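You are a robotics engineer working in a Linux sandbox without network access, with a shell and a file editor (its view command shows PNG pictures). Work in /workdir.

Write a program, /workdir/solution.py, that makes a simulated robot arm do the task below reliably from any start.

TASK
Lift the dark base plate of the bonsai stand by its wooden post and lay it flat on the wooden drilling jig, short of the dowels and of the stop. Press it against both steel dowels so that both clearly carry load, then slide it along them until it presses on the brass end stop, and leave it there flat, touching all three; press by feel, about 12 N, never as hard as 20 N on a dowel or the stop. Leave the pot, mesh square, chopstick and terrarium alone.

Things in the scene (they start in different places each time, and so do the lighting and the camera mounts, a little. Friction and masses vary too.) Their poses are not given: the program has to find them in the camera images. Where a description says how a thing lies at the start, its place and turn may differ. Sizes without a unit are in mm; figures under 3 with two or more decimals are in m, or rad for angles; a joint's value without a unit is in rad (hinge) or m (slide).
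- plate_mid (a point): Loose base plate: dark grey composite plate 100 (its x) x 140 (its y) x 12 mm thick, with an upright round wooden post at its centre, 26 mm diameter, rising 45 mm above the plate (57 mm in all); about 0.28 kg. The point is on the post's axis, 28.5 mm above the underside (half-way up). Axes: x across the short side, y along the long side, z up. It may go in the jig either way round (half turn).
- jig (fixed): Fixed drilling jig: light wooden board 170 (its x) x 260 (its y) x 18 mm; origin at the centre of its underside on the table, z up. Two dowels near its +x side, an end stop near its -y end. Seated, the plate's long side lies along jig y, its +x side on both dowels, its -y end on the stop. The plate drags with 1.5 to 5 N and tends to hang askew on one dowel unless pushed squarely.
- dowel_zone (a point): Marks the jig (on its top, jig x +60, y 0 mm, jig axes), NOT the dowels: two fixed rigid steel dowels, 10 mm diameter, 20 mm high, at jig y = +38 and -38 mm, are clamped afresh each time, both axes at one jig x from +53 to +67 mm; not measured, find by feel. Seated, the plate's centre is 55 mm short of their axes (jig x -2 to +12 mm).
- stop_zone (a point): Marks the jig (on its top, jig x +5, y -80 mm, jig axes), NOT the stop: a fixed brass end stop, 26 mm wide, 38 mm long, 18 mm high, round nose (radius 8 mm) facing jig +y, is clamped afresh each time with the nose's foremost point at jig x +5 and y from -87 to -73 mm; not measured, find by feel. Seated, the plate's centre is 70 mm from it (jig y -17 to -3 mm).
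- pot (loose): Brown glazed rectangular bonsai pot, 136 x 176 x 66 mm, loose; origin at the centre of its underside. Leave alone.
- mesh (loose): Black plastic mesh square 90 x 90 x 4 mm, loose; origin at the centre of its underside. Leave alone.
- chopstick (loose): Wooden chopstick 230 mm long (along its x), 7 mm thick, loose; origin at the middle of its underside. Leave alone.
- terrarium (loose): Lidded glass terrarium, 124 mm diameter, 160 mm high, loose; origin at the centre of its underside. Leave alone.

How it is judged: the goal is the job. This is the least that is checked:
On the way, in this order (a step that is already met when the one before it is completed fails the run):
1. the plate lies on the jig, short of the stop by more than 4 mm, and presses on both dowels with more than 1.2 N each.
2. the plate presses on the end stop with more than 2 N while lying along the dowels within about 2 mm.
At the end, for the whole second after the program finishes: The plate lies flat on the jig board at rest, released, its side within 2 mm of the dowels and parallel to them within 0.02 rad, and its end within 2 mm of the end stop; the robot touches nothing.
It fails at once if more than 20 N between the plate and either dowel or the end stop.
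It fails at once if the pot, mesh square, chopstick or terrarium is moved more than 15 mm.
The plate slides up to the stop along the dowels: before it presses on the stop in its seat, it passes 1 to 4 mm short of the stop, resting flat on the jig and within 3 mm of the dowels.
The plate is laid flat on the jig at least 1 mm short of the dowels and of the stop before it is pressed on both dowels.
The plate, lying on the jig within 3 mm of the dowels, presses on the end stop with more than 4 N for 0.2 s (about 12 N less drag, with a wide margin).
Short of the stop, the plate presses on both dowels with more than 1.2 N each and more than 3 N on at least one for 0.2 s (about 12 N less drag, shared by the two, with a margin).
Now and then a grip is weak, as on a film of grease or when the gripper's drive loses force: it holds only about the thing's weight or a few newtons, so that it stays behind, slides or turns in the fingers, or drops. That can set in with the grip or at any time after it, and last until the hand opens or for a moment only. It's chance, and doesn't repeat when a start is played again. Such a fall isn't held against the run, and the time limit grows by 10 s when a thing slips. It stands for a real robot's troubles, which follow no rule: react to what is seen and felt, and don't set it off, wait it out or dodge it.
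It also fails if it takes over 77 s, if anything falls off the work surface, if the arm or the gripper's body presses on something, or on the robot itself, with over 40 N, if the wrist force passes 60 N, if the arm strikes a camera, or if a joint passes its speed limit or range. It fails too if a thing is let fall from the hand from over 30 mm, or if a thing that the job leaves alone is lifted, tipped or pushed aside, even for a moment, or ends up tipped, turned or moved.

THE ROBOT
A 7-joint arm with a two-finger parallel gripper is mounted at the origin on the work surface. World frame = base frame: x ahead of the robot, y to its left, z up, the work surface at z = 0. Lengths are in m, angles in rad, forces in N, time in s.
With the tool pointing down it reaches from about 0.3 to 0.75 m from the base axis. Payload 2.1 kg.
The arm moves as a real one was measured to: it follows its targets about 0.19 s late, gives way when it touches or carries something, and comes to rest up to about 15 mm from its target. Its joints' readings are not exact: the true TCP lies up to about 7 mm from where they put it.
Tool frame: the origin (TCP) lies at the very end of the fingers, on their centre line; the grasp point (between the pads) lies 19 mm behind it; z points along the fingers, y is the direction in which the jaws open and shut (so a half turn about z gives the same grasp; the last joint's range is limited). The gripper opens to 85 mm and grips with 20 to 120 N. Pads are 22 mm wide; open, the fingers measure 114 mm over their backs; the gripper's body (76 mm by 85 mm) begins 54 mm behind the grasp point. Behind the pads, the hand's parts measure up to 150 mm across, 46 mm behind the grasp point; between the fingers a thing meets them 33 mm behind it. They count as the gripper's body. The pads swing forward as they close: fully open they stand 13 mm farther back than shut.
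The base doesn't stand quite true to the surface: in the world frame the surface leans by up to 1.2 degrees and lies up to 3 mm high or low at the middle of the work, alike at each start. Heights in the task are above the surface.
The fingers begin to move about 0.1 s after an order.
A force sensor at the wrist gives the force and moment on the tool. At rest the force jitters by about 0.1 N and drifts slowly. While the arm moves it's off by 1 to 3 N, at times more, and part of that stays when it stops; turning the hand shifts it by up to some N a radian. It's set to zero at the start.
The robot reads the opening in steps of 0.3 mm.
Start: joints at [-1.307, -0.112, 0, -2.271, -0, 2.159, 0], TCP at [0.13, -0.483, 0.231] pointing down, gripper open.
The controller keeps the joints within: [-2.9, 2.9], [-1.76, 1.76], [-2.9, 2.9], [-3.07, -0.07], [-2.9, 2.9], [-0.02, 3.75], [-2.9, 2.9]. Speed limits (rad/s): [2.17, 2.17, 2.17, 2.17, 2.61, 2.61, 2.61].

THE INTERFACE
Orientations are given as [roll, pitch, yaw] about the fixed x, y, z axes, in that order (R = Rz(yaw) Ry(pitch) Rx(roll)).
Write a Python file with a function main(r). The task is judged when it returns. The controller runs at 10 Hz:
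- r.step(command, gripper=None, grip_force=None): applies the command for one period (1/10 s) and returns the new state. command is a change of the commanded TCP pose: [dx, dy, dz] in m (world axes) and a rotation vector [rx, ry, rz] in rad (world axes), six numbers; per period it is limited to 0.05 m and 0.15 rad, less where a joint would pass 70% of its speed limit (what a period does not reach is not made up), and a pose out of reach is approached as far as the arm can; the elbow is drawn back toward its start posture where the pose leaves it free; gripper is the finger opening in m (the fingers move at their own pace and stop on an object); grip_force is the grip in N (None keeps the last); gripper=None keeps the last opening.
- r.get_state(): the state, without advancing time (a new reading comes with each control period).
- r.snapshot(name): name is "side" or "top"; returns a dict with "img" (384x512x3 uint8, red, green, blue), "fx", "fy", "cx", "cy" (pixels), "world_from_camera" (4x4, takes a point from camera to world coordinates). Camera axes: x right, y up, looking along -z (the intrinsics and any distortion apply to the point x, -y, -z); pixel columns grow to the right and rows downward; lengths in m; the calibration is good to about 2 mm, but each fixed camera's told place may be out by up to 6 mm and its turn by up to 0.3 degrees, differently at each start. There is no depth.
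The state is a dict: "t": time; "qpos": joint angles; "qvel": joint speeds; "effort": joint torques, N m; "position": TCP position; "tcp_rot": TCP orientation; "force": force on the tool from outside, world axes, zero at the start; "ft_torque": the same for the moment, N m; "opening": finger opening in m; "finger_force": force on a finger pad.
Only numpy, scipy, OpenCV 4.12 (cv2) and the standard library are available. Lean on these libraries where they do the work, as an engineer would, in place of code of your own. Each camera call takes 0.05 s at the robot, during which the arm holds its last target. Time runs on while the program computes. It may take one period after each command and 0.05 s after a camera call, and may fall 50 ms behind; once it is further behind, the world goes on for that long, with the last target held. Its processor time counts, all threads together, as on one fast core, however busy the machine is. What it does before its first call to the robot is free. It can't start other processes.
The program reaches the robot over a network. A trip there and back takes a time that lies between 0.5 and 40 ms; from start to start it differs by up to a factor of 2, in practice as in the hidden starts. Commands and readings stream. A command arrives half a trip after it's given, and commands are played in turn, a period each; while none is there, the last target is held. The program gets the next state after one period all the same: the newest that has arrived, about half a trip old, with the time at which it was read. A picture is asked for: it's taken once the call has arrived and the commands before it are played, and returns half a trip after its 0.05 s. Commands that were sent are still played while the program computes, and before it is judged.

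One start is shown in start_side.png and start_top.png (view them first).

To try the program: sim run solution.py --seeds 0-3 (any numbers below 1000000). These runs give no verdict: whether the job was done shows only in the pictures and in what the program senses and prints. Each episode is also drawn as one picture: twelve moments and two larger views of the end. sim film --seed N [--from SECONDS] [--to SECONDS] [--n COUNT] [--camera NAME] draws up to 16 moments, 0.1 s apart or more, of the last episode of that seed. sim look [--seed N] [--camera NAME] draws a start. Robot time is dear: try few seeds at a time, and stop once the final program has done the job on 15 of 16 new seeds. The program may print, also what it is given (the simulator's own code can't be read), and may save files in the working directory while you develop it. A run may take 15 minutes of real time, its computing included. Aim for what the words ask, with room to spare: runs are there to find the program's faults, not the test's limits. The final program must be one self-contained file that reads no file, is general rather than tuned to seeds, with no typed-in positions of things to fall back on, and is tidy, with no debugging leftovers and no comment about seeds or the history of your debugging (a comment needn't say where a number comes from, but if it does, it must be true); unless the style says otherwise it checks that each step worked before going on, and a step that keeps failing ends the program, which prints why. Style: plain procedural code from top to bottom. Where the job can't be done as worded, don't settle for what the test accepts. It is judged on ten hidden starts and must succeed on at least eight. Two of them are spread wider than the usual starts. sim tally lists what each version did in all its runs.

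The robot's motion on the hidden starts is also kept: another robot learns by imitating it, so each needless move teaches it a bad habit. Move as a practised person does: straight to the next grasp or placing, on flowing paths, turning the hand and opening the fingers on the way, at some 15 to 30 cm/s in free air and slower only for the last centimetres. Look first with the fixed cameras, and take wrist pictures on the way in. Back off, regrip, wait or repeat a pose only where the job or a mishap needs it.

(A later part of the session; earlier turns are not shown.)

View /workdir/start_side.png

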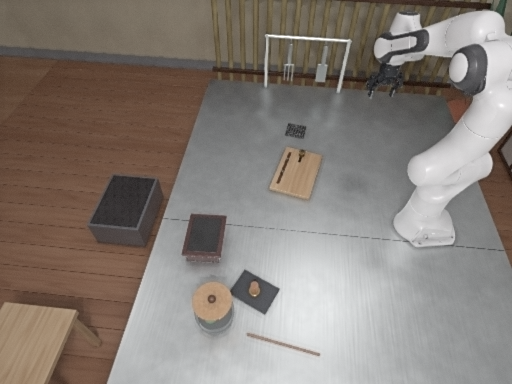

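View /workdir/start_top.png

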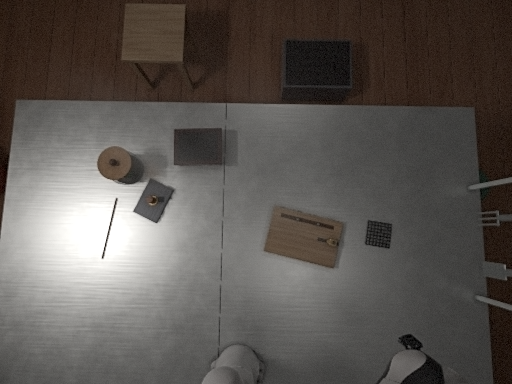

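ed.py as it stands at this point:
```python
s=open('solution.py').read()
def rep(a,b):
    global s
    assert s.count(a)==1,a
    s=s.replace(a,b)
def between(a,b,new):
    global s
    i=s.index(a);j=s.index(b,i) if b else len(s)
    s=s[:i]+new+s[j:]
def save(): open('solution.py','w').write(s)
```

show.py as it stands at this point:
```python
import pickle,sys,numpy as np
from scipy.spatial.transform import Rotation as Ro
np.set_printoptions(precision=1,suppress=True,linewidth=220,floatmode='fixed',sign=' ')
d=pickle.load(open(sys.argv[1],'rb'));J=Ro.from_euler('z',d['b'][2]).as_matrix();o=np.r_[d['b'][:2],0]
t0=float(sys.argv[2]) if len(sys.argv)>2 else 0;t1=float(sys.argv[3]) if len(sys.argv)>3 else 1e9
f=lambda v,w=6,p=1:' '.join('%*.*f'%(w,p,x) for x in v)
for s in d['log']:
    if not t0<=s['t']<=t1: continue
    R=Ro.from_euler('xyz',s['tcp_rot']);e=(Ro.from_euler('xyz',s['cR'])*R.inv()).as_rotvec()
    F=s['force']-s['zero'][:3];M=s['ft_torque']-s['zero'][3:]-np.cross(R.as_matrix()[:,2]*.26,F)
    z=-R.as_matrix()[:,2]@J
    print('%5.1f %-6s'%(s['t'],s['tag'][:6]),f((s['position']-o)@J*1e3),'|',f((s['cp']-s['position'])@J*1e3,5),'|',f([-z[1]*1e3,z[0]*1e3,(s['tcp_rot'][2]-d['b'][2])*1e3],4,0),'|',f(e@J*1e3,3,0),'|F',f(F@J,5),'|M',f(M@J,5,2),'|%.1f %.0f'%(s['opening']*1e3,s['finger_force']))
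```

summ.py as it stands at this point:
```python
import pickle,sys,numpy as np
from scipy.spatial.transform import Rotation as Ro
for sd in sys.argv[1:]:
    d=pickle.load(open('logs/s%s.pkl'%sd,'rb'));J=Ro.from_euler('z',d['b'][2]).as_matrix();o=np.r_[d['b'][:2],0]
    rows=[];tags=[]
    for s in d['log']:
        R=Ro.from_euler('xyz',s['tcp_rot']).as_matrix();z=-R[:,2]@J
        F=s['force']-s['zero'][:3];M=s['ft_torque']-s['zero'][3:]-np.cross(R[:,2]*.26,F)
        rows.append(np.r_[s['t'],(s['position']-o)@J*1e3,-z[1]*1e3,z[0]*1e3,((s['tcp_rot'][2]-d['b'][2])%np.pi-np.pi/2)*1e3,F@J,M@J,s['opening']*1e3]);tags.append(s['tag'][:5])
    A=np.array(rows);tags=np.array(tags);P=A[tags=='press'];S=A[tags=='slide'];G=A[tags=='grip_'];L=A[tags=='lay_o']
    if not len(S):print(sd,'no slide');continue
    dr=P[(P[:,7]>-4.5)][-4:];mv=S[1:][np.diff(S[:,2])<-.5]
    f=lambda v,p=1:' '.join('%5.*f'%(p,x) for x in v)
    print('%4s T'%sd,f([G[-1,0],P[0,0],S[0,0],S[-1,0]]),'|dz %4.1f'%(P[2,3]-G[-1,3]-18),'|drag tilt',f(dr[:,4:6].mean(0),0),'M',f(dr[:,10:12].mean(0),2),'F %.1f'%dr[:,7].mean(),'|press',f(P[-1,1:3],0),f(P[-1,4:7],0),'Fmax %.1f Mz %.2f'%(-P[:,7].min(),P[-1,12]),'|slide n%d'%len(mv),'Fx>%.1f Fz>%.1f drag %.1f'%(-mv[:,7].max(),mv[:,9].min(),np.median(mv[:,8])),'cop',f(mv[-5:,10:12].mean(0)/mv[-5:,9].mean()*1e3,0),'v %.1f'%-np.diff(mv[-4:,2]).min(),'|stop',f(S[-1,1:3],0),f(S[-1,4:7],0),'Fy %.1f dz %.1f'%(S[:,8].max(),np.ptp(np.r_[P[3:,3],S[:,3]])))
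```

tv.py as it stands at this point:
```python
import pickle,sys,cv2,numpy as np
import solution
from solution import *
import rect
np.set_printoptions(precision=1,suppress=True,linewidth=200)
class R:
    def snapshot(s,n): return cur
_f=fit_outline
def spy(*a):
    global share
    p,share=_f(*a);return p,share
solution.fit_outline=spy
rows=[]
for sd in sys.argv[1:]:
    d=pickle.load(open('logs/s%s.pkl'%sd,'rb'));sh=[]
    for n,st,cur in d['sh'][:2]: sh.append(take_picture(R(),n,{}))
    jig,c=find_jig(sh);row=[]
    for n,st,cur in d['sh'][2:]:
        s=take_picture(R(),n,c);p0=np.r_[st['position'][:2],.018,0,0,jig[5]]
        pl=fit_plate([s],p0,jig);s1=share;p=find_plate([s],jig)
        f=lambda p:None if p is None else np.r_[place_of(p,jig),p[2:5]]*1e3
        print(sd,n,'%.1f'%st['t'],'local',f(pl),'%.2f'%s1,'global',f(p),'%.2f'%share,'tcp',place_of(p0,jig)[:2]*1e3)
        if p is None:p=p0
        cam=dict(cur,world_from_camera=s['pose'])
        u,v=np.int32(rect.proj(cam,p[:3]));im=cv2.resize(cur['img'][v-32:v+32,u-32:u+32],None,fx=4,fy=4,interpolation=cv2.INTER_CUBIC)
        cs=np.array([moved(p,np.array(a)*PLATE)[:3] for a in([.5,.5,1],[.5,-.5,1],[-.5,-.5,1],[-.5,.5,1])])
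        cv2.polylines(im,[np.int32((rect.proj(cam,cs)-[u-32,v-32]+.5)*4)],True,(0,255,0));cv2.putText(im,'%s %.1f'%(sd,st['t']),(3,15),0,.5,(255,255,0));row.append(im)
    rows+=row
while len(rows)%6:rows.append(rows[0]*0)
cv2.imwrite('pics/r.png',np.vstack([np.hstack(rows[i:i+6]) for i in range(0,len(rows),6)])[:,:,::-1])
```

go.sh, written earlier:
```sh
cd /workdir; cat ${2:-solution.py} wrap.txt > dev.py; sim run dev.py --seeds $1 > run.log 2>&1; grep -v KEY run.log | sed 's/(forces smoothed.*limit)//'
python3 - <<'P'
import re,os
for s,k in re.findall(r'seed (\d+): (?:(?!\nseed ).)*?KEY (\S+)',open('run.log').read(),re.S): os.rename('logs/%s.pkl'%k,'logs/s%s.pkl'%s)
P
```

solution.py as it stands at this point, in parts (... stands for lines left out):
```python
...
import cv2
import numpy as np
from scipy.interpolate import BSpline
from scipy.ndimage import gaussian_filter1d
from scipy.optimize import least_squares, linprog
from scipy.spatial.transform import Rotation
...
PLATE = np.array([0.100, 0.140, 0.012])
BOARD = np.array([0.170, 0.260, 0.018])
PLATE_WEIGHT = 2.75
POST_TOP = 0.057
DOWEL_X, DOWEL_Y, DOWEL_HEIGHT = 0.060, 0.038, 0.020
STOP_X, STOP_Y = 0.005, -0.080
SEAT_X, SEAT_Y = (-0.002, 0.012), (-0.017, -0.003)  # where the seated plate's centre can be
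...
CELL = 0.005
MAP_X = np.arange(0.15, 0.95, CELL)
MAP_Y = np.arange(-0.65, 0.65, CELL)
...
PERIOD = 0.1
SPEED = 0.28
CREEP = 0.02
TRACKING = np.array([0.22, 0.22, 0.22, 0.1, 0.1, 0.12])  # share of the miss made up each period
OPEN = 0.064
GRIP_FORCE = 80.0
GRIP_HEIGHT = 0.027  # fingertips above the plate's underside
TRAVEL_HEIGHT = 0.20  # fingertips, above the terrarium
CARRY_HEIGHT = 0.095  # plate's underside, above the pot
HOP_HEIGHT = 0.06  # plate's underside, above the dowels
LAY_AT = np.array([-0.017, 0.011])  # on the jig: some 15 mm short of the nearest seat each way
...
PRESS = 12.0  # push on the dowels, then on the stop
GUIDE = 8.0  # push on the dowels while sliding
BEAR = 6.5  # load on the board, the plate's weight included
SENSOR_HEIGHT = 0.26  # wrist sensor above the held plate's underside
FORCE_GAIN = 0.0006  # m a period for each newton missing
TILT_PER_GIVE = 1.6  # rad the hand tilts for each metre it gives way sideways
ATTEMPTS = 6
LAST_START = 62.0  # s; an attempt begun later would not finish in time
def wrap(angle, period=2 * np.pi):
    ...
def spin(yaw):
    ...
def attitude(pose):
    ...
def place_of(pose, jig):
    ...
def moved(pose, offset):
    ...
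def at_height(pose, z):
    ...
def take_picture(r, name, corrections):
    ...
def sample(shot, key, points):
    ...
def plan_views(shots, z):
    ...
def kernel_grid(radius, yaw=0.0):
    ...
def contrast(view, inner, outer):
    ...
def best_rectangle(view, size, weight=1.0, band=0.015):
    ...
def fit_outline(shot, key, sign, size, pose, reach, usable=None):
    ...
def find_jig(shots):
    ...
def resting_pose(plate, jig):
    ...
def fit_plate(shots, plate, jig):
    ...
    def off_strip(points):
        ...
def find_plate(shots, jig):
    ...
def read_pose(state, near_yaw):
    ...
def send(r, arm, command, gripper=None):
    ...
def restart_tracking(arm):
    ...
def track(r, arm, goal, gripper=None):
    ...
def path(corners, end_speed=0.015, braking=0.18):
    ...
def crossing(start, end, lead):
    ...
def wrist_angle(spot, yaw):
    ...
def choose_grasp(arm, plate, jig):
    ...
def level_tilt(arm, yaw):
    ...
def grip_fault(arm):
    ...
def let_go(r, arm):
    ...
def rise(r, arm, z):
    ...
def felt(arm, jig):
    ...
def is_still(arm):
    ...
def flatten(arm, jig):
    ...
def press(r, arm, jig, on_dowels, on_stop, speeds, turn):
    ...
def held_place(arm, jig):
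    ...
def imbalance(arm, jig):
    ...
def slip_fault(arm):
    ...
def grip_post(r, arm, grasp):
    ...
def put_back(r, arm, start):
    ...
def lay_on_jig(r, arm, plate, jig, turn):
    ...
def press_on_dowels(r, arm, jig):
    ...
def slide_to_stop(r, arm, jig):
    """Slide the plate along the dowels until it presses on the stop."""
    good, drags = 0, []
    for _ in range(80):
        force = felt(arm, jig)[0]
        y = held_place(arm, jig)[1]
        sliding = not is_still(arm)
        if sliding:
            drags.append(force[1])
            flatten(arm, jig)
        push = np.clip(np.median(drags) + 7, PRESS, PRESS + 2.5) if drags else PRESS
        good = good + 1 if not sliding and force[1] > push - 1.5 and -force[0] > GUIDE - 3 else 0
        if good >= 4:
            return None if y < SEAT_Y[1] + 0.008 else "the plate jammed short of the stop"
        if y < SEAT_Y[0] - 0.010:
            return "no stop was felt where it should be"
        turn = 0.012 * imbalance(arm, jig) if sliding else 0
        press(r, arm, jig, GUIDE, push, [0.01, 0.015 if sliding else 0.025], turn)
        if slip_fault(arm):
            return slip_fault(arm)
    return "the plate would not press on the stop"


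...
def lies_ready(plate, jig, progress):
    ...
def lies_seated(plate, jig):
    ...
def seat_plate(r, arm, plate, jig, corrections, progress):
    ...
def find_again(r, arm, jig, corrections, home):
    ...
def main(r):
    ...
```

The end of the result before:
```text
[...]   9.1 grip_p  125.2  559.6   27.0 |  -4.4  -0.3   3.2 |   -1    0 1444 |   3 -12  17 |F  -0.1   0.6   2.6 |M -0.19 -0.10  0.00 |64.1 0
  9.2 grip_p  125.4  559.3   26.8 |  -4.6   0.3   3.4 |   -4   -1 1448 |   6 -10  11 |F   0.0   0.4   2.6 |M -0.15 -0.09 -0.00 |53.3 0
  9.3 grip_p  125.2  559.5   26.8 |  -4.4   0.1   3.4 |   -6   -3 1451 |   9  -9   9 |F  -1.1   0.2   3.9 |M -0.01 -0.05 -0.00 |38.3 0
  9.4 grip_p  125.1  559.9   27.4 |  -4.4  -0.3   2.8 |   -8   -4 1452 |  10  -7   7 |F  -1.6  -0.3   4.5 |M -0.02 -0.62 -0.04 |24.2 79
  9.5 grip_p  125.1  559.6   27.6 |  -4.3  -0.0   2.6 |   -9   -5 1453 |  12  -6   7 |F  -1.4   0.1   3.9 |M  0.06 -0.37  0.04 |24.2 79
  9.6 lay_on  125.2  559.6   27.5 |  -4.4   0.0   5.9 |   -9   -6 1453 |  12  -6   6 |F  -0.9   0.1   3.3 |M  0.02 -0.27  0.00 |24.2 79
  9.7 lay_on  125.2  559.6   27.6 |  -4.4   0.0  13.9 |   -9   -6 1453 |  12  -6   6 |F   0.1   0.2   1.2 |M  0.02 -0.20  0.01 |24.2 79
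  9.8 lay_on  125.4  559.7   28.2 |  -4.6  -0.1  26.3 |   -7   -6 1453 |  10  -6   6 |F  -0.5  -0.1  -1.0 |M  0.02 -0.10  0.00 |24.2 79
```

```bash
cd /workdir; python3 - <<'E'
from ed import *
rep('''        press(r, arm, jig, GUIDE, push, [0.01, 0.015 if sliding else 0.025], turn)
''','''        # Ask for less while the arm's wound-up give is running out, to keep the slide steady.
        speed = max(0.023 - 0.6 * np.linalg.norm(arm["velocity"][:2]), 0.005)
        press(r, arm, jig, GUIDE, push, [0.01, speed], turn)
''')
save()
E
sed "s/COND/'lay_on_jig' in names/; s/LEN/30/g; s/0.034/0.0265/" wrap_inj.txt | sed "s/if 'n' in J and J\['n'\]<=30:/if 'n' in J and 'lay_on_jig' in names and J['n']<=30 and not J.get('off'):/; s/            st=r.step(c,g,f);/            J['off']=J.get('off') or 'let_go' in names\n            st=r.step(c,g,f);/" > wrap.txt; bash go.sh 16; cp wrap0.txt wrap.txt; python3 show.py logs/s16.pkl 5.5 9 | cut -c1-60,120-; bash go.sh 100-107 | grep -v drawn; python3 summ.py 16 `seq 100 107`
```

```text
seed 16: ran (26.87 s, 0.42 s of it while the program computed)
  peaks : {'wrist_N': 15.23, 'joint_speed': 0.39}
  printed:
    inject at 6.2167 0.028434239756264197 0.6287271305706801
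    Attempt 1 failed at 6.9 s: the post slipped in the fingers.
    Attempt 2 failed at 17.6 s: the fingers slid down the post.
    Done: the plate lies against both dowels and the stop.
seed 16 drawn, picture: /workdir/pics/film_45_16.png
1 run
  5.5 grip_p   31.1  627.4   26.2 |  -5.4   1.7  -1.7 |  -144 -0.00 |64.1 0
  5.6 grip_p   30.5  627.8   24.9 |  -5.6   1.1  -0.3 |  -138  0.00 |64.1 0
  5.7 grip_p   29.9  628.3   23.8 |  -5.7   0.4   1.2 |  -126 -0.00 |64.1 0
  5.8 grip_p   29.5  628.8   23.0 |  -5.8  -0.3   2.8 |  -101 -0.01 |64.1 0
  5.9 grip_p   29.2  629.1   22.4 |  -6.0  -1.1   4.2 |   -99 -0.00 |53.3 0
  6.0 grip_p   28.9  629.1   22.4 |  -5.7  -1.1   4.2 |   -80  0.01 |38.3 0
  6.1 grip_p   28.9  629.4   23.3 |  -5.7  -1.4   3.4 |   -61  0.04 |24.5 80
  6.2 grip_p   28.4  628.7   23.4 |  -5.2  -0.7   3.3 |   -72  0.01 |24.5 80
  6.3 lay_on   28.5  628.8   23.4 |  -5.3  -0.7   6.5 |   -63  0.01 |24.2 79
  6.4 lay_on   28.4  628.5   23.3 |  -5.2  -0.5  14.6 |   -60  0.00 |26.5 0
  6.5 put_ba   29.2  629.0   25.7 |  -6.0  -0.9  10.0 |   -55  0.00 |26.5 0
  6.6 put_ba   30.3  629.3   29.6 |  -7.3  -1.3   0.6 |   -26 -0.00 |26.5 0
  6.7 put_ba   30.4  629.2   31.3 |  -7.8  -1.3  -3.3 |   -23 -0.00 |26.5 0
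  6.8 put_ba   29.3  628.7   30.3 |  -7.2  -0.9  -2.1 |   -42 -0.01 |26.5 0
  6.9 put_ba   28.2  628.7   29.4 |  -6.2  -0.9  -1.9 |   -53  0.00 |26.5 0
  7.0 let_go   27.6  628.7   28.8 |  -4.0  -0.7  -0.9 |   -63 -0.00 |26.5 0
  7.1 let_go   27.4  628.7   28.6 |  -2.0  -0.4  -0.1 |   -74  0.00 |26.5 0
  7.2 let_go   27.3  628.5   28.3 |  -0.4  -0.0   0.6 |   -80  0.02 |26.5 0
  7.3 let_go   27.4  628.2   28.1 |   0.5   0.4   1.2 |   -91 -0.00 |26.5 0
  7.4 let_go   27.7  627.9   28.0 |   0.2   0.7   1.3 |  -115  0.00 |26.5 0
  7.5 let_go   28.2  627.1   27.8 |  -0.3   1.5   1.4 |  -134  0.00 |37.3 0
  7.6 let_go   28.8  626.0   27.7 |  -0.8   2.6   1.6 |  -142  0.00 |52.3 0
  7.9 grip_p   29.0  625.4   27.4 |  -1.9   2.2   1.7 |  -153  0.00 |64.1 0
  8.0 grip_p   28.8  625.6   27.4 |  -3.1   0.6   1.5 |  -140  0.00 |64.1 0
  8.1 grip_p   28.7  625.7   27.4 |  -3.7  -0.3   1.4 |  -113  0.00 |64.1 0
  8.2 grip_p   28.7  625.5   27.3 |  -3.9  -0.3   1.5 |   -84  0.01 |64.1 0
  8.3 grip_p   28.9  625.2   27.3 |  -4.5  -0.4   1.5 |   -61 -0.00 |64.1 0
  8.4 grip_p   29.0  625.0   27.2 |  -5.3  -0.7   1.5 |   -56 -0.00 |64.1 0
  8.5 grip_p   29.1  624.7   27.1 |  -6.1  -1.0   1.5 |   -46 -0.01 |64.1 0
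  8.6 grip_p   28.8  624.3   26.8 |  -6.5  -1.0   1.8 |   -35 -0.00 |64.1 0
  8.7 grip_p   28.5  623.9   26.2 |  -6.9  -1.0   2.5 |   -32 -0.01 |64.1 0
  8.8 grip_p   28.1  623.5   25.7 |  -7.0  -0.8   3.1 |   -21 -0.00 |64.1 0
  8.9 grip_p   27.5  623.2   25.5 |  -6.9  -0.8   3.6 |   -21 -0.00 |53.3 0
  9.0 grip_p   26.9  623.0   25.6 |  -6.3  -0.6   3.5 |   -25  0.00 |38.3 0
seed 100: ran (18.58 s, 0.23 s of it while the program computed)
  peaks : {'wrist_N': 18.19, 'joint_speed': 0.54}
  printed:
    Done: the plate lies against both dowels and the stop.
seed 101: ran (18.23 s, 0.2 s of it while the program computed)
  peaks : {'wrist_N': 15.47, 'joint_speed': 0.42}
  printed:
    Done: the plate lies against both dowels and the stop.
seed 102: ran (18.07 s, 0.2 s of it while the program computed)
  peaks : {'wrist_N': 16.13, 'joint_speed': 0.33}
  printed:
    Done: the plate lies against both dowels and the stop.
seed 103: ran (20.31 s, 0.28 s of it while the program computed)
  peaks : {'wrist_N': 16.01, 'joint_speed': 0.33}
  printed:
    Attempt 1 failed at 6.1 s: the grip lost its force.
    Done: the plate lies against both dowels and the stop.
seed 104: ran (17.76 s, 0.19 s of it while the program computed)
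  peaks : {'wrist_N': 17.13, 'joint_speed': 0.34}
  printed:
    Done: the plate lies against both dowels and the stop.
seed 105: ran (18.34 s, 0.19 s of it while the program computed)
  peaks : {'wrist_N': 15.27, 'joint_speed': 0.32}
  printed:
    Done: the plate lies against both dowels and the stop.
seed 106: ran (18.47 s, 0.22 s of it while the program computed)
  peaks : {'wrist_N': 15.04, 'joint_speed': 0.44}
  printed:
    Done: the plate lies against both dowels and the stop.
seed 107: ran (16.36 s, 0.21 s of it while the program computed)
  peaks : {'wrist_N': 14.84, 'joint_speed': 0.34}
  printed:
    Done: the plate lies against both dowels and the stop.
8 run
  16 T  20.1  13.9  16.5  23.9 |dz -23.1 |drag tilt    -3    -8 M  0.01 -0.06 F -2.1 |press     9    -3     0    -5    -1 Fmax 11.2 Mz 0.06 |slide n13 Fx>8.0 Fz>5.7 drag 3.3 cop     6    -8 v 1.4 |stop     9    -8    -3    -4    -2 Fy 12.3 dz 9.2
 100 T   5.5   8.7  11.8  15.6 |dz  2.3 |drag tilt     0   -15 M -0.45 -0.25 F -2.6 |press    15    12   -10    -4    10 Fmax 11.7 Mz -0.13 |slide n17 Fx>7.1 Fz>6.1 drag 4.0 cop     1    -9 v 1.7 |stop    15   -17   -27    -6     4 Fy 11.3 dz 1.5
 101 T   6.0  10.1  11.9  15.3 |dz -2.8 |drag tilt    -8    -7 M -0.26  0.31 F -1.6 |press     2     9   -11     9    -7 Fmax 10.9 Mz -0.05 |slide n18 Fx>7.4 Fz>6.3 drag 3.1 cop     1    -8 v 1.6 |stop     2   -19   -25     2   -10 Fy 11.9 dz 0.9
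 102 T   5.5   9.3  11.5  15.1 |dz -2.5 |drag tilt    -1   -13 M  0.46  0.33 F -1.4 |press     7    13    12     9     6 Fmax 12.3 Mz -0.14 |slide n19 Fx>5.4 Fz>5.8 drag 2.6 cop     7     6 v 1.6 |stop     7   -18    12     4     4 Fy 12.1 dz 0.8
 103 T   8.1  11.7  14.0  17.3 |dz -2.1 |drag tilt     8   -15 M  0.22 -0.00 F -1.9 |press    12    11    20    -4    -2 Fmax 11.8 Mz -0.16 |slide n18 Fx>6.9 Fz>6.5 drag 3.3 cop    -0     4 v 1.5 |stop    12   -17    11    -6    -1 Fy 11.6 dz 0.9
 104 T   5.9   9.6  11.9  14.8 |dz -4.6 |drag tilt    -6    -3 M  0.04 -0.04 F -1.7 |press    13    13    -3     8    -4 Fmax 11.6 Mz -0.08 |slide n11 Fx>6.9 Fz>6.7 drag 2.9 cop    23    -6 v 1.9 |stop    12    -6    -6     6    -5 Fy 13.1 dz 0.9
 105 T   5.0   8.8  11.6  15.4 |dz -0.4 |drag tilt     7   -14 M  0.39  0.12 F -2.9 |press     6    11    20     1    -2 Fmax 12.2 Mz -0.14 |slide n19 Fx>7.5 Fz>6.1 drag 3.1 cop    11     9 v 1.6 |stop     6   -20    18    -0    -7 Fy 12.1 dz 0.9
 106 T   5.3   9.0  11.7  15.5 |dz -1.5 |drag tilt   -15   -16 M -0.32  0.38 F -1.5 |press    14     9   -20     9    -3 Fmax 11.4 Mz -0.08 |slide n18 Fx>7.7 Fz>6.2 drag 2.7 cop    15    -7 v 1.7 |stop    13   -22   -29     2    -7 Fy 11.2 dz 0.8
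 107 T   4.8   8.2  10.6  13.4 |dz  0.5 |drag tilt     7   -13 M  0.26  0.22 F -2.3 |press     7    10    23     2    -6 Fmax 11.7 Mz -0.07 |slide n12 Fx>8.0 Fz>6.4 drag 2.7 cop    10    -2 v 1.7 |stop     6    -9    14     1    -8 Fy 11.8 dz 0.8
```

```bash
cd /workdir; python3 show.py logs/s16.pkl 16.2 20.6;  bash go.sh 108-115 | grep -v drawn; python3 summ.py `seq 108 115`; python3 tv.py `seq 100 115` | awk '{print}' | cut -c1-75 | grep -v " side [0-9]\.\| side 1[01]\."
```

View /workdir/pics/r.png

```text
 16.3 press_    9.7    9.0   39.0 |  29.3  -1.9  -5.4 |   12    3 -1573 | -21 -50  -2 |F -11.0  -0.5   8.2 |M  0.04 -0.01 -0.02 |24.9 48
 16.4 press_    9.7    9.0   38.9 |  29.8  -2.0  -5.3 |   12    3 -1573 | -22 -52  -2 |F -11.2  -0.3   8.2 |M -0.00  0.02 -0.02 |24.9 48
 16.5 slide_    9.7    9.0   38.8 |  28.8  -4.2  -5.3 |   12    3 -1572 | -23 -52  -2 |F -11.5  -0.1   8.3 |M -0.01  0.02 -0.01 |24.9 48
 16.6 slide_    9.7    9.0   38.7 |  27.8  -6.5  -5.1 |   12    3 -1572 | -26 -52  -3 |F -11.2   0.8   8.1 |M -0.02  0.03 -0.02 |24.9 48
 16.7 slide_    9.7    8.8   38.4 |  26.9  -8.6  -4.8 |   12    3 -1572 | -28 -51  -3 |F -10.8   1.3   7.6 |M  0.03  0.01 -0.02 |24.9 48
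 16.8 slide_    9.6    8.4   37.8 |  25.9 -10.4  -4.3 |   12    2 -1571 | -31 -50  -4 |F -10.3   2.0   7.3 |M -0.00  0.01 -0.02 |24.9 48
 16.9 slide_    9.6    7.8   37.3 |  24.9 -11.9  -3.2 |   11    2 -1570 | -32 -48  -5 |F  -9.6   2.4   7.2 |M  0.04  0.04 -0.02 |24.9 48
 17.0 slide_    9.5    7.3   36.9 |  24.0 -13.2  -2.4 |   10    2 -1570 | -32 -47  -6 |F  -9.1   3.0   6.5 |M  0.03  0.02 -0.02 |24.9 47
 17.1 slide_    9.5    6.7   36.7 |  23.4 -14.7  -2.2 |    8    2 -1569 | -32 -45  -7 |F  -8.4   3.3   6.0 |M -0.02  0.02 -0.00 |24.9 47
 17.2 slide_    9.5    5.6   36.6 |  23.2 -15.5  -2.4 |    7    1 -1569 | -31 -43  -8 |F  -8.0   3.3   5.7 |M -0.04  0.01 -0.01 |24.9 47
 17.3 slide_    9.5    3.9   36.5 |  23.2 -15.4  -2.9 |    5    1 -1569 | -29 -42  -9 |F  -8.0   3.0   5.8 |M  0.04  0.01  0.01 |24.9 47
 17.4 slide_    9.5    1.9   36.4 |  23.2 -14.7  -3.2 |    4    1 -1571 | -26 -41  -9 |F  -8.2   3.5   6.7 |M -0.06  0.04  0.02 |24.9 47
 17.5 slide_    9.5    0.1   36.3 |  23.1 -14.0  -2.9 |    3    1 -1573 | -23 -40  -8 |F  -8.7   3.6   6.6 |M -0.09 -0.03  0.01 |24.9 47
 17.6 slide_    9.4   -1.3   36.1 |  22.7 -13.9  -2.7 |    4    0 -1575 | -22 -38  -7 |F  -8.5   3.6   6.8 |M -0.04  0.08  0.02 |24.9 47
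 17.7 let_go    9.4   -2.5   36.0 |  17.0  -9.1  -1.9 |    4   -1 -1577 | -17 -28  -3 |F  -8.2   3.6   6.5 |M -0.07  0.11  0.02 |24.9 47
 17.8 let_go    9.3   -3.3   35.9 |  10.4  -4.3  -1.0 |    5   -1 -1579 | -11 -16   1 |F  -5.8   2.4   5.1 |M -0.06  0.00  0.03 |24.9 47
 17.9 let_go    9.3   -3.2   35.9 |   4.7  -0.8  -0.3 |    5   -1 -1578 |  -6  -6   2 |F  -6.3   1.8   5.5 |M -0.07 -0.05 -0.01 |24.9 47
 18.0 let_go    9.2   -3.2   35.8 |   1.4   1.2   0.2 |    6   -1 -1578 |  -3  -1   2 |F  -5.2   1.0   6.0 |M -0.04 -0.05 -0.02 |24.9 47
 18.1 let_go    9.1   -3.1   35.7 |   1.5   1.2   0.3 |    6   -1 -1577 |  -3  -1   2 |F  -4.5   0.6   6.1 |M -0.08 -0.12 -0.03 |24.9 47
 18.2 let_go    9.5   -2.3   35.6 |   1.1   0.3   0.3 |    7   -1 -1576 |  -4  -1   1 |F   0.1  -0.1   3.5 |M  0.03  0.07 -0.00 |35.6 0
 18.3 let_go   10.3   -0.5   35.6 |   0.3  -1.5   0.4 |    8   -2 -1573 |  -5  -0  -2 |F   0.5  -0.1   3.1 |M  0.04  0.16  0.01 |50.7 0
 18.5 grip_p   10.9    0.8   35.6 |  -0.9  -3.6   2.0 |    9   -2 -1571 |  -8   1  -3 |F   0.2  -0.1   3.1 |M  0.00  0.07  0.01 |64.1 0
 18.6 grip_p   10.7    0.4   35.6 |  -2.1  -5.2   5.6 |    9   -2 -1571 | -11   1  -2 |F   0.3   0.1   3.4 |M -0.02  0.11  0.01 |64.1 0
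 18.7 grip_p   10.3   -0.5   35.7 |  -2.7  -5.7   8.1 |    7   -1 -1571 | -11   1  -2 |F   0.0  -0.0   2.9 |M  0.02  0.02  0.01 |64.1 0
 18.8 grip_p   10.1   -2.2   36.6 |  -3.2  -5.0   9.1 |    5   -2 -1570 | -10   2  -3 |F  -0.1   0.0   2.7 |M  0.00  0.01  0.00 |64.1 0
 18.9 grip_p   10.2   -4.1   38.5 |  -3.7  -3.2   8.2 |    2   -4 -1570 |  -8   4  -3 |F  -0.0  -0.2   3.5 |M  0.06  0.03  0.01 |64.1 0
 19.0 grip_p   10.7   -5.7   40.6 |  -4.7  -1.7   7.1 |   -1   -7 -1570 |  -5   7  -3 |F   0.2   0.1   2.7 |M -0.01  0.08  0.00 |64.1 0
 19.1 grip_p   11.1   -6.7   42.3 |  -5.9  -0.5   6.4 |   -3   -9 -1570 |  -3  10  -3 |F   0.0   0.1   3.1 |M -0.02  0.06 -0.00 |64.1 0
 19.2 grip_p   11.5   -7.2   43.4 |  -7.2   0.4   5.8 |   -4  -11 -1569 |  -2  13  -4 |F   0.2  -0.2   3.0 |M  0.07  0.10  0.01 |64.1 0
 19.3 grip_p   11.8   -7.6   44.2 |  -8.5   1.2   5.4 |   -5  -12 -1569 |  -0  15  -4 |F  -0.1  -0.0   2.9 |M  0.03  0.02  0.00 |64.1 0
 19.4 grip_p   11.9   -7.8   44.8 |  -9.7   2.0   5.0 |   -5  -13 -1568 |   1  17  -5 |F   0.2   0.3   3.1 |M -0.04  0.10 -0.00 |64.1 0
 19.5 grip_p   12.0   -7.9   45.0 | -10.9   2.7   4.8 |   -6  -13 -1568 |   2  18  -5 |F   0.4   0.1   3.1 |M  0.00  0.15 -0.01 |64.1 0
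 19.6 grip_p   11.6   -7.7   45.1 | -11.6   3.2   4.8 |   -6  -13 -1568 |   2  19  -6 |F   0.2   0.1   3.0 |M  0.02  0.09 -0.00 |64.1 0
 19.7 grip_p   10.8   -7.2   44.9 | -11.8   3.3   4.9 |   -5  -12 -1567 |   2  20  -6 |F   0.2  -0.1   2.8 |M  0.04  0.10  0.00 |64.1 0
 19.8 grip_p    9.9   -6.7   44.8 | -11.7   3.2   5.0 |   -5  -11 -1567 |   2  20  -7 |F   0.2   0.2   2.7 |M -0.02  0.09 -0.01 |53.3 0
 19.9 grip_p    8.9   -6.1   44.8 | -10.7   2.6   5.1 |   -4  -10 -1567 |   2  19  -7 |F   0.2  -0.2   3.0 |M  0.05  0.06  0.00 |38.3 0
 20.0 grip_p    8.3   -5.8   45.1 | -10.2   2.3   4.7 |   -4   -9 -1566 |   1  19  -8 |F  -0.2   0.1   1.9 |M  0.03 -0.03 -0.02 |24.2 76
 20.1 grip_p    7.4   -5.2   45.1 |  -9.3   1.8   4.7 |   -3   -8 -1566 |   1  17  -8 |F   1.0  -0.8   4.0 |M  0.01 -0.33 -0.02 |23.9 79
 20.3 press_    7.4   -5.2   45.2 |  -7.2   1.8   3.6 |   -3   -8 -1566 |   1  20  -9 |F   0.3  -0.2   2.6 |M  0.01 -0.08 -0.01 |23.9 79
 20.4 press_    7.4   -5.2   45.2 |  -4.2   1.8   2.6 |   -3   -8 -1566 |   1  21 -10 |F   0.0  -0.4   3.0 |M -0.00 -0.11  0.01 |23.9 79
 20.5 press_    7.4   -5.1   45.2 |  -1.3   1.7   1.6 |   -4   -8 -1567 |   2  20 -10 |F  -0.4  -0.7   3.9 |M  0.01 -0.11 -0.00 |23.9 79
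 20.6 press_    7.6   -4.8   45.2 |   1.5   1.3   0.6 |   -4   -8 -1568 |   3  17  -9 |F  -0.2  -0.8   3.0 |M  0.03 -0.07 -0.02 |23.9 79
seed 108: ran (17.57 s, 0.21 s of it while the program computed)
  peaks : {'wrist_N': 16.25, 'joint_speed': 0.32}
  printed:
    Done: the plate lies against both dowels and the stop.
seed 109: ran (17.97 s, 0.21 s of it while the program computed)
  peaks : {'wrist_N': 15.86, 'joint_speed': 0.35}
  printed:
    Done: the plate lies against both dowels and the stop.
seed 110: ran (21.37 s, 0.32 s of it while the program computed)
  peaks : {'wrist_N': 15.35, 'joint_speed': 0.32}
  printed:
    Attempt 1 failed at 8.8 s: the plate is not seen lying short of the dowels and the stop.
    Done: the plate lies against both dowels and the stop.
seed 111: ran (16.96 s, 0.22 s of it while the program computed)
  peaks : {'wrist_N': 16.95, 'joint_speed': 0.51}
  printed:
    Done: the plate lies against both dowels and the stop.
seed 112: ran (17.36 s, 0.2 s of it while the program computed)
  peaks : {'wrist_N': 19.3, 'joint_speed': 0.42}
  printed:
    Done: the plate lies against both dowels and the stop.
seed 113: ran (18.07 s, 0.21 s of it while the program computed)
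  peaks : {'wrist_N': 18.45, 'joint_speed': 0.39}
  printed:
    Done: the plate lies against both dowels and the stop.
seed 114: ran (18.56 s, 0.21 s of it while the program computed)
  peaks : {'wrist_N': 16.11, 'joint_speed': 0.38}
  printed:
    Done: the plate lies against both dowels and the stop.
seed 115: ran (16.57 s, 0.21 s of it while the program computed)
  peaks : {'wrist_N': 15.17, 'joint_speed': 0.34}
  printed:
    Done: the plate lies against both dowels and the stop.
8 run
 108 T   5.8   9.3  11.4  14.6 |dz -4.5 |drag tilt    -7   -13 M  0.11  0.44 F -1.9 |press     3    12    -2    10    -8 Fmax 11.6 Mz -0.22 |slide n15 Fx>6.8 Fz>5.5 drag 2.6 cop    15    -6 v 1.8 |stop     3   -12    -5     4   -14 Fy 12.1 dz 1.0
 109 T   5.9   9.4  11.9  15.0 |dz -2.9 |drag tilt   -10   -19 M -0.04  0.09 F -1.7 |press    12    12    -6    -1     9 Fmax 11.3 Mz -0.01 |slide n15 Fx>7.3 Fz>5.9 drag 3.2 cop    -7   -16 v 1.0 |stop    11    -9   -12    -6     6 Fy 12.4 dz 2.9
 110 T  10.9  12.7  15.2  18.4 |dz -18.8 |drag tilt     4   -15 M  0.02 -0.12 F -1.8 |press     9     9     6     0     3 Fmax 11.3 Mz -0.02 |slide n12 Fx>6.3 Fz>6.5 drag 3.6 cop    12     7 v 1.7 |stop     9   -12     3    -4     1 Fy 11.2 dz 1.6
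 111 T   5.1   8.5  11.1  14.0 |dz -1.3 |drag tilt   -13   -10 M -0.44  0.44 F -2.1 |press     8     8   -18     5     4 Fmax 12.6 Mz -0.01 |slide n16 Fx>4.9 Fz>5.2 drag 2.8 cop    -1     4 v 1.5 |stop     8   -15   -33     5    10 Fy 12.1 dz 0.6
 112 T   6.0   9.0  11.1  14.4 |dz  1.5 |drag tilt    -4   -15 M -0.36 -0.06 F -1.7 |press     4    14   -15    -1     3 Fmax 11.1 Mz -0.05 |slide n11 Fx>7.4 Fz>7.8 drag 4.2 cop    32    -6 v 3.0 |stop     4   -10   -14     1     6 Fy 12.6 dz 1.0
 113 T   6.2  10.7  12.4  15.1 |dz -5.2 |drag tilt    -9    -7 M -0.39  0.27 F -1.6 |press     0     8   -14     1    -9 Fmax 13.3 Mz -0.01 |slide n14 Fx>6.4 Fz>6.0 drag 3.2 cop    -1    -4 v 1.1 |stop     0   -11   -29     3    -4 Fy 12.1 dz 1.0
 114 T   6.2  10.2  12.6  15.6 |dz -5.0 |drag tilt     1    -6 M  0.24 -0.03 F -2.0 |press    11     7    14    -1   -10 Fmax 11.6 Mz -0.09 |slide n14 Fx>7.4 Fz>6.2 drag 2.7 cop    11    -5 v 1.9 |stop    10   -14     5    -4   -10 Fy 12.0 dz 0.4
 115 T   5.0   8.5  10.3  13.6 |dz -1.5 |drag tilt    -0   -10 M  0.04 -0.19 F -1.8 |press    -0     8     3   -10     0 Fmax 11.2 Mz 0.04 |slide n21 Fx>7.6 Fz>6.0 drag 3.6 cop    -5    -7 v 1.0 |stop    -1   -19     3   -10   -17 Fy 10.9 dz 2.7
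100 side 17.3 local [ 10.7 -11.9   7.4  18.    0.    0. ] 0.77 global [ 10.
101 side 16.9 local [  3.1 -17.5 -10.8  18.    0.    0. ] 0.68 global [  3.
102 side 16.8 local [  8.1 -12.8   0.4  18.    0.    0. ] 0.84 global [  8.
103 side 19.0 local [ 10.1 -11.7  -1.1  18.    0.    0. ] 0.81 global [ 10.
104 side 16.4 local [ 3.6 -6.   6.  18.   0.   0. ] 0.77 global [ 3.6 -6.1 
105 side 17.0 local [  4.1 -11.8  11.9  18.    0.    0. ] 0.91 global [  4.
106 side 17.2 local [ 11.  -15.9  14.2  18.    0.    0. ] 0.64 global [ 11.
107 side 15.1 local [ 5.9 -5.7  7.7 18.   0.   0. ] 0.72 global [ 6.  -5.8 
108 side 16.3 local [  1.8 -11.9   7.4  18.    0.    0. ] 0.74 global [  1.
109 side 16.7 local [ 6.8 -3.3 -3.8 18.   0.   0. ] 0.72 global [ 6.8 -3.3 
110 side 12.6 local [-32.8  10.7  11.2  18.    0.    0. ] 0.72 global [-32.
110 side 20.1 local [  1.6 -10.7  -3.3  18.    0.    0. ] 0.79 global [  1.
111 side 15.7 local [  9.7 -16.   13.1  18.    0.    0. ] 0.71 global [  9.
112 side 16.1 local [-1.3 -7.8  2.6 18.   0.   0. ] 0.83 global [-1.3 -7.7 
113 side 16.8 local [ 5.4 -8.2  4.9 18.   0.   0. ] 0.75 global [ 5.3 -8.1 
114 side 17.3 local [  6.8 -17.2  18.3  18.    0.    0. ] 0.81 global [  6.
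115 side 15.3 local [ -0.9 -11.5   4.2  18.    0.    0. ] 0.70 global [ -0.
```

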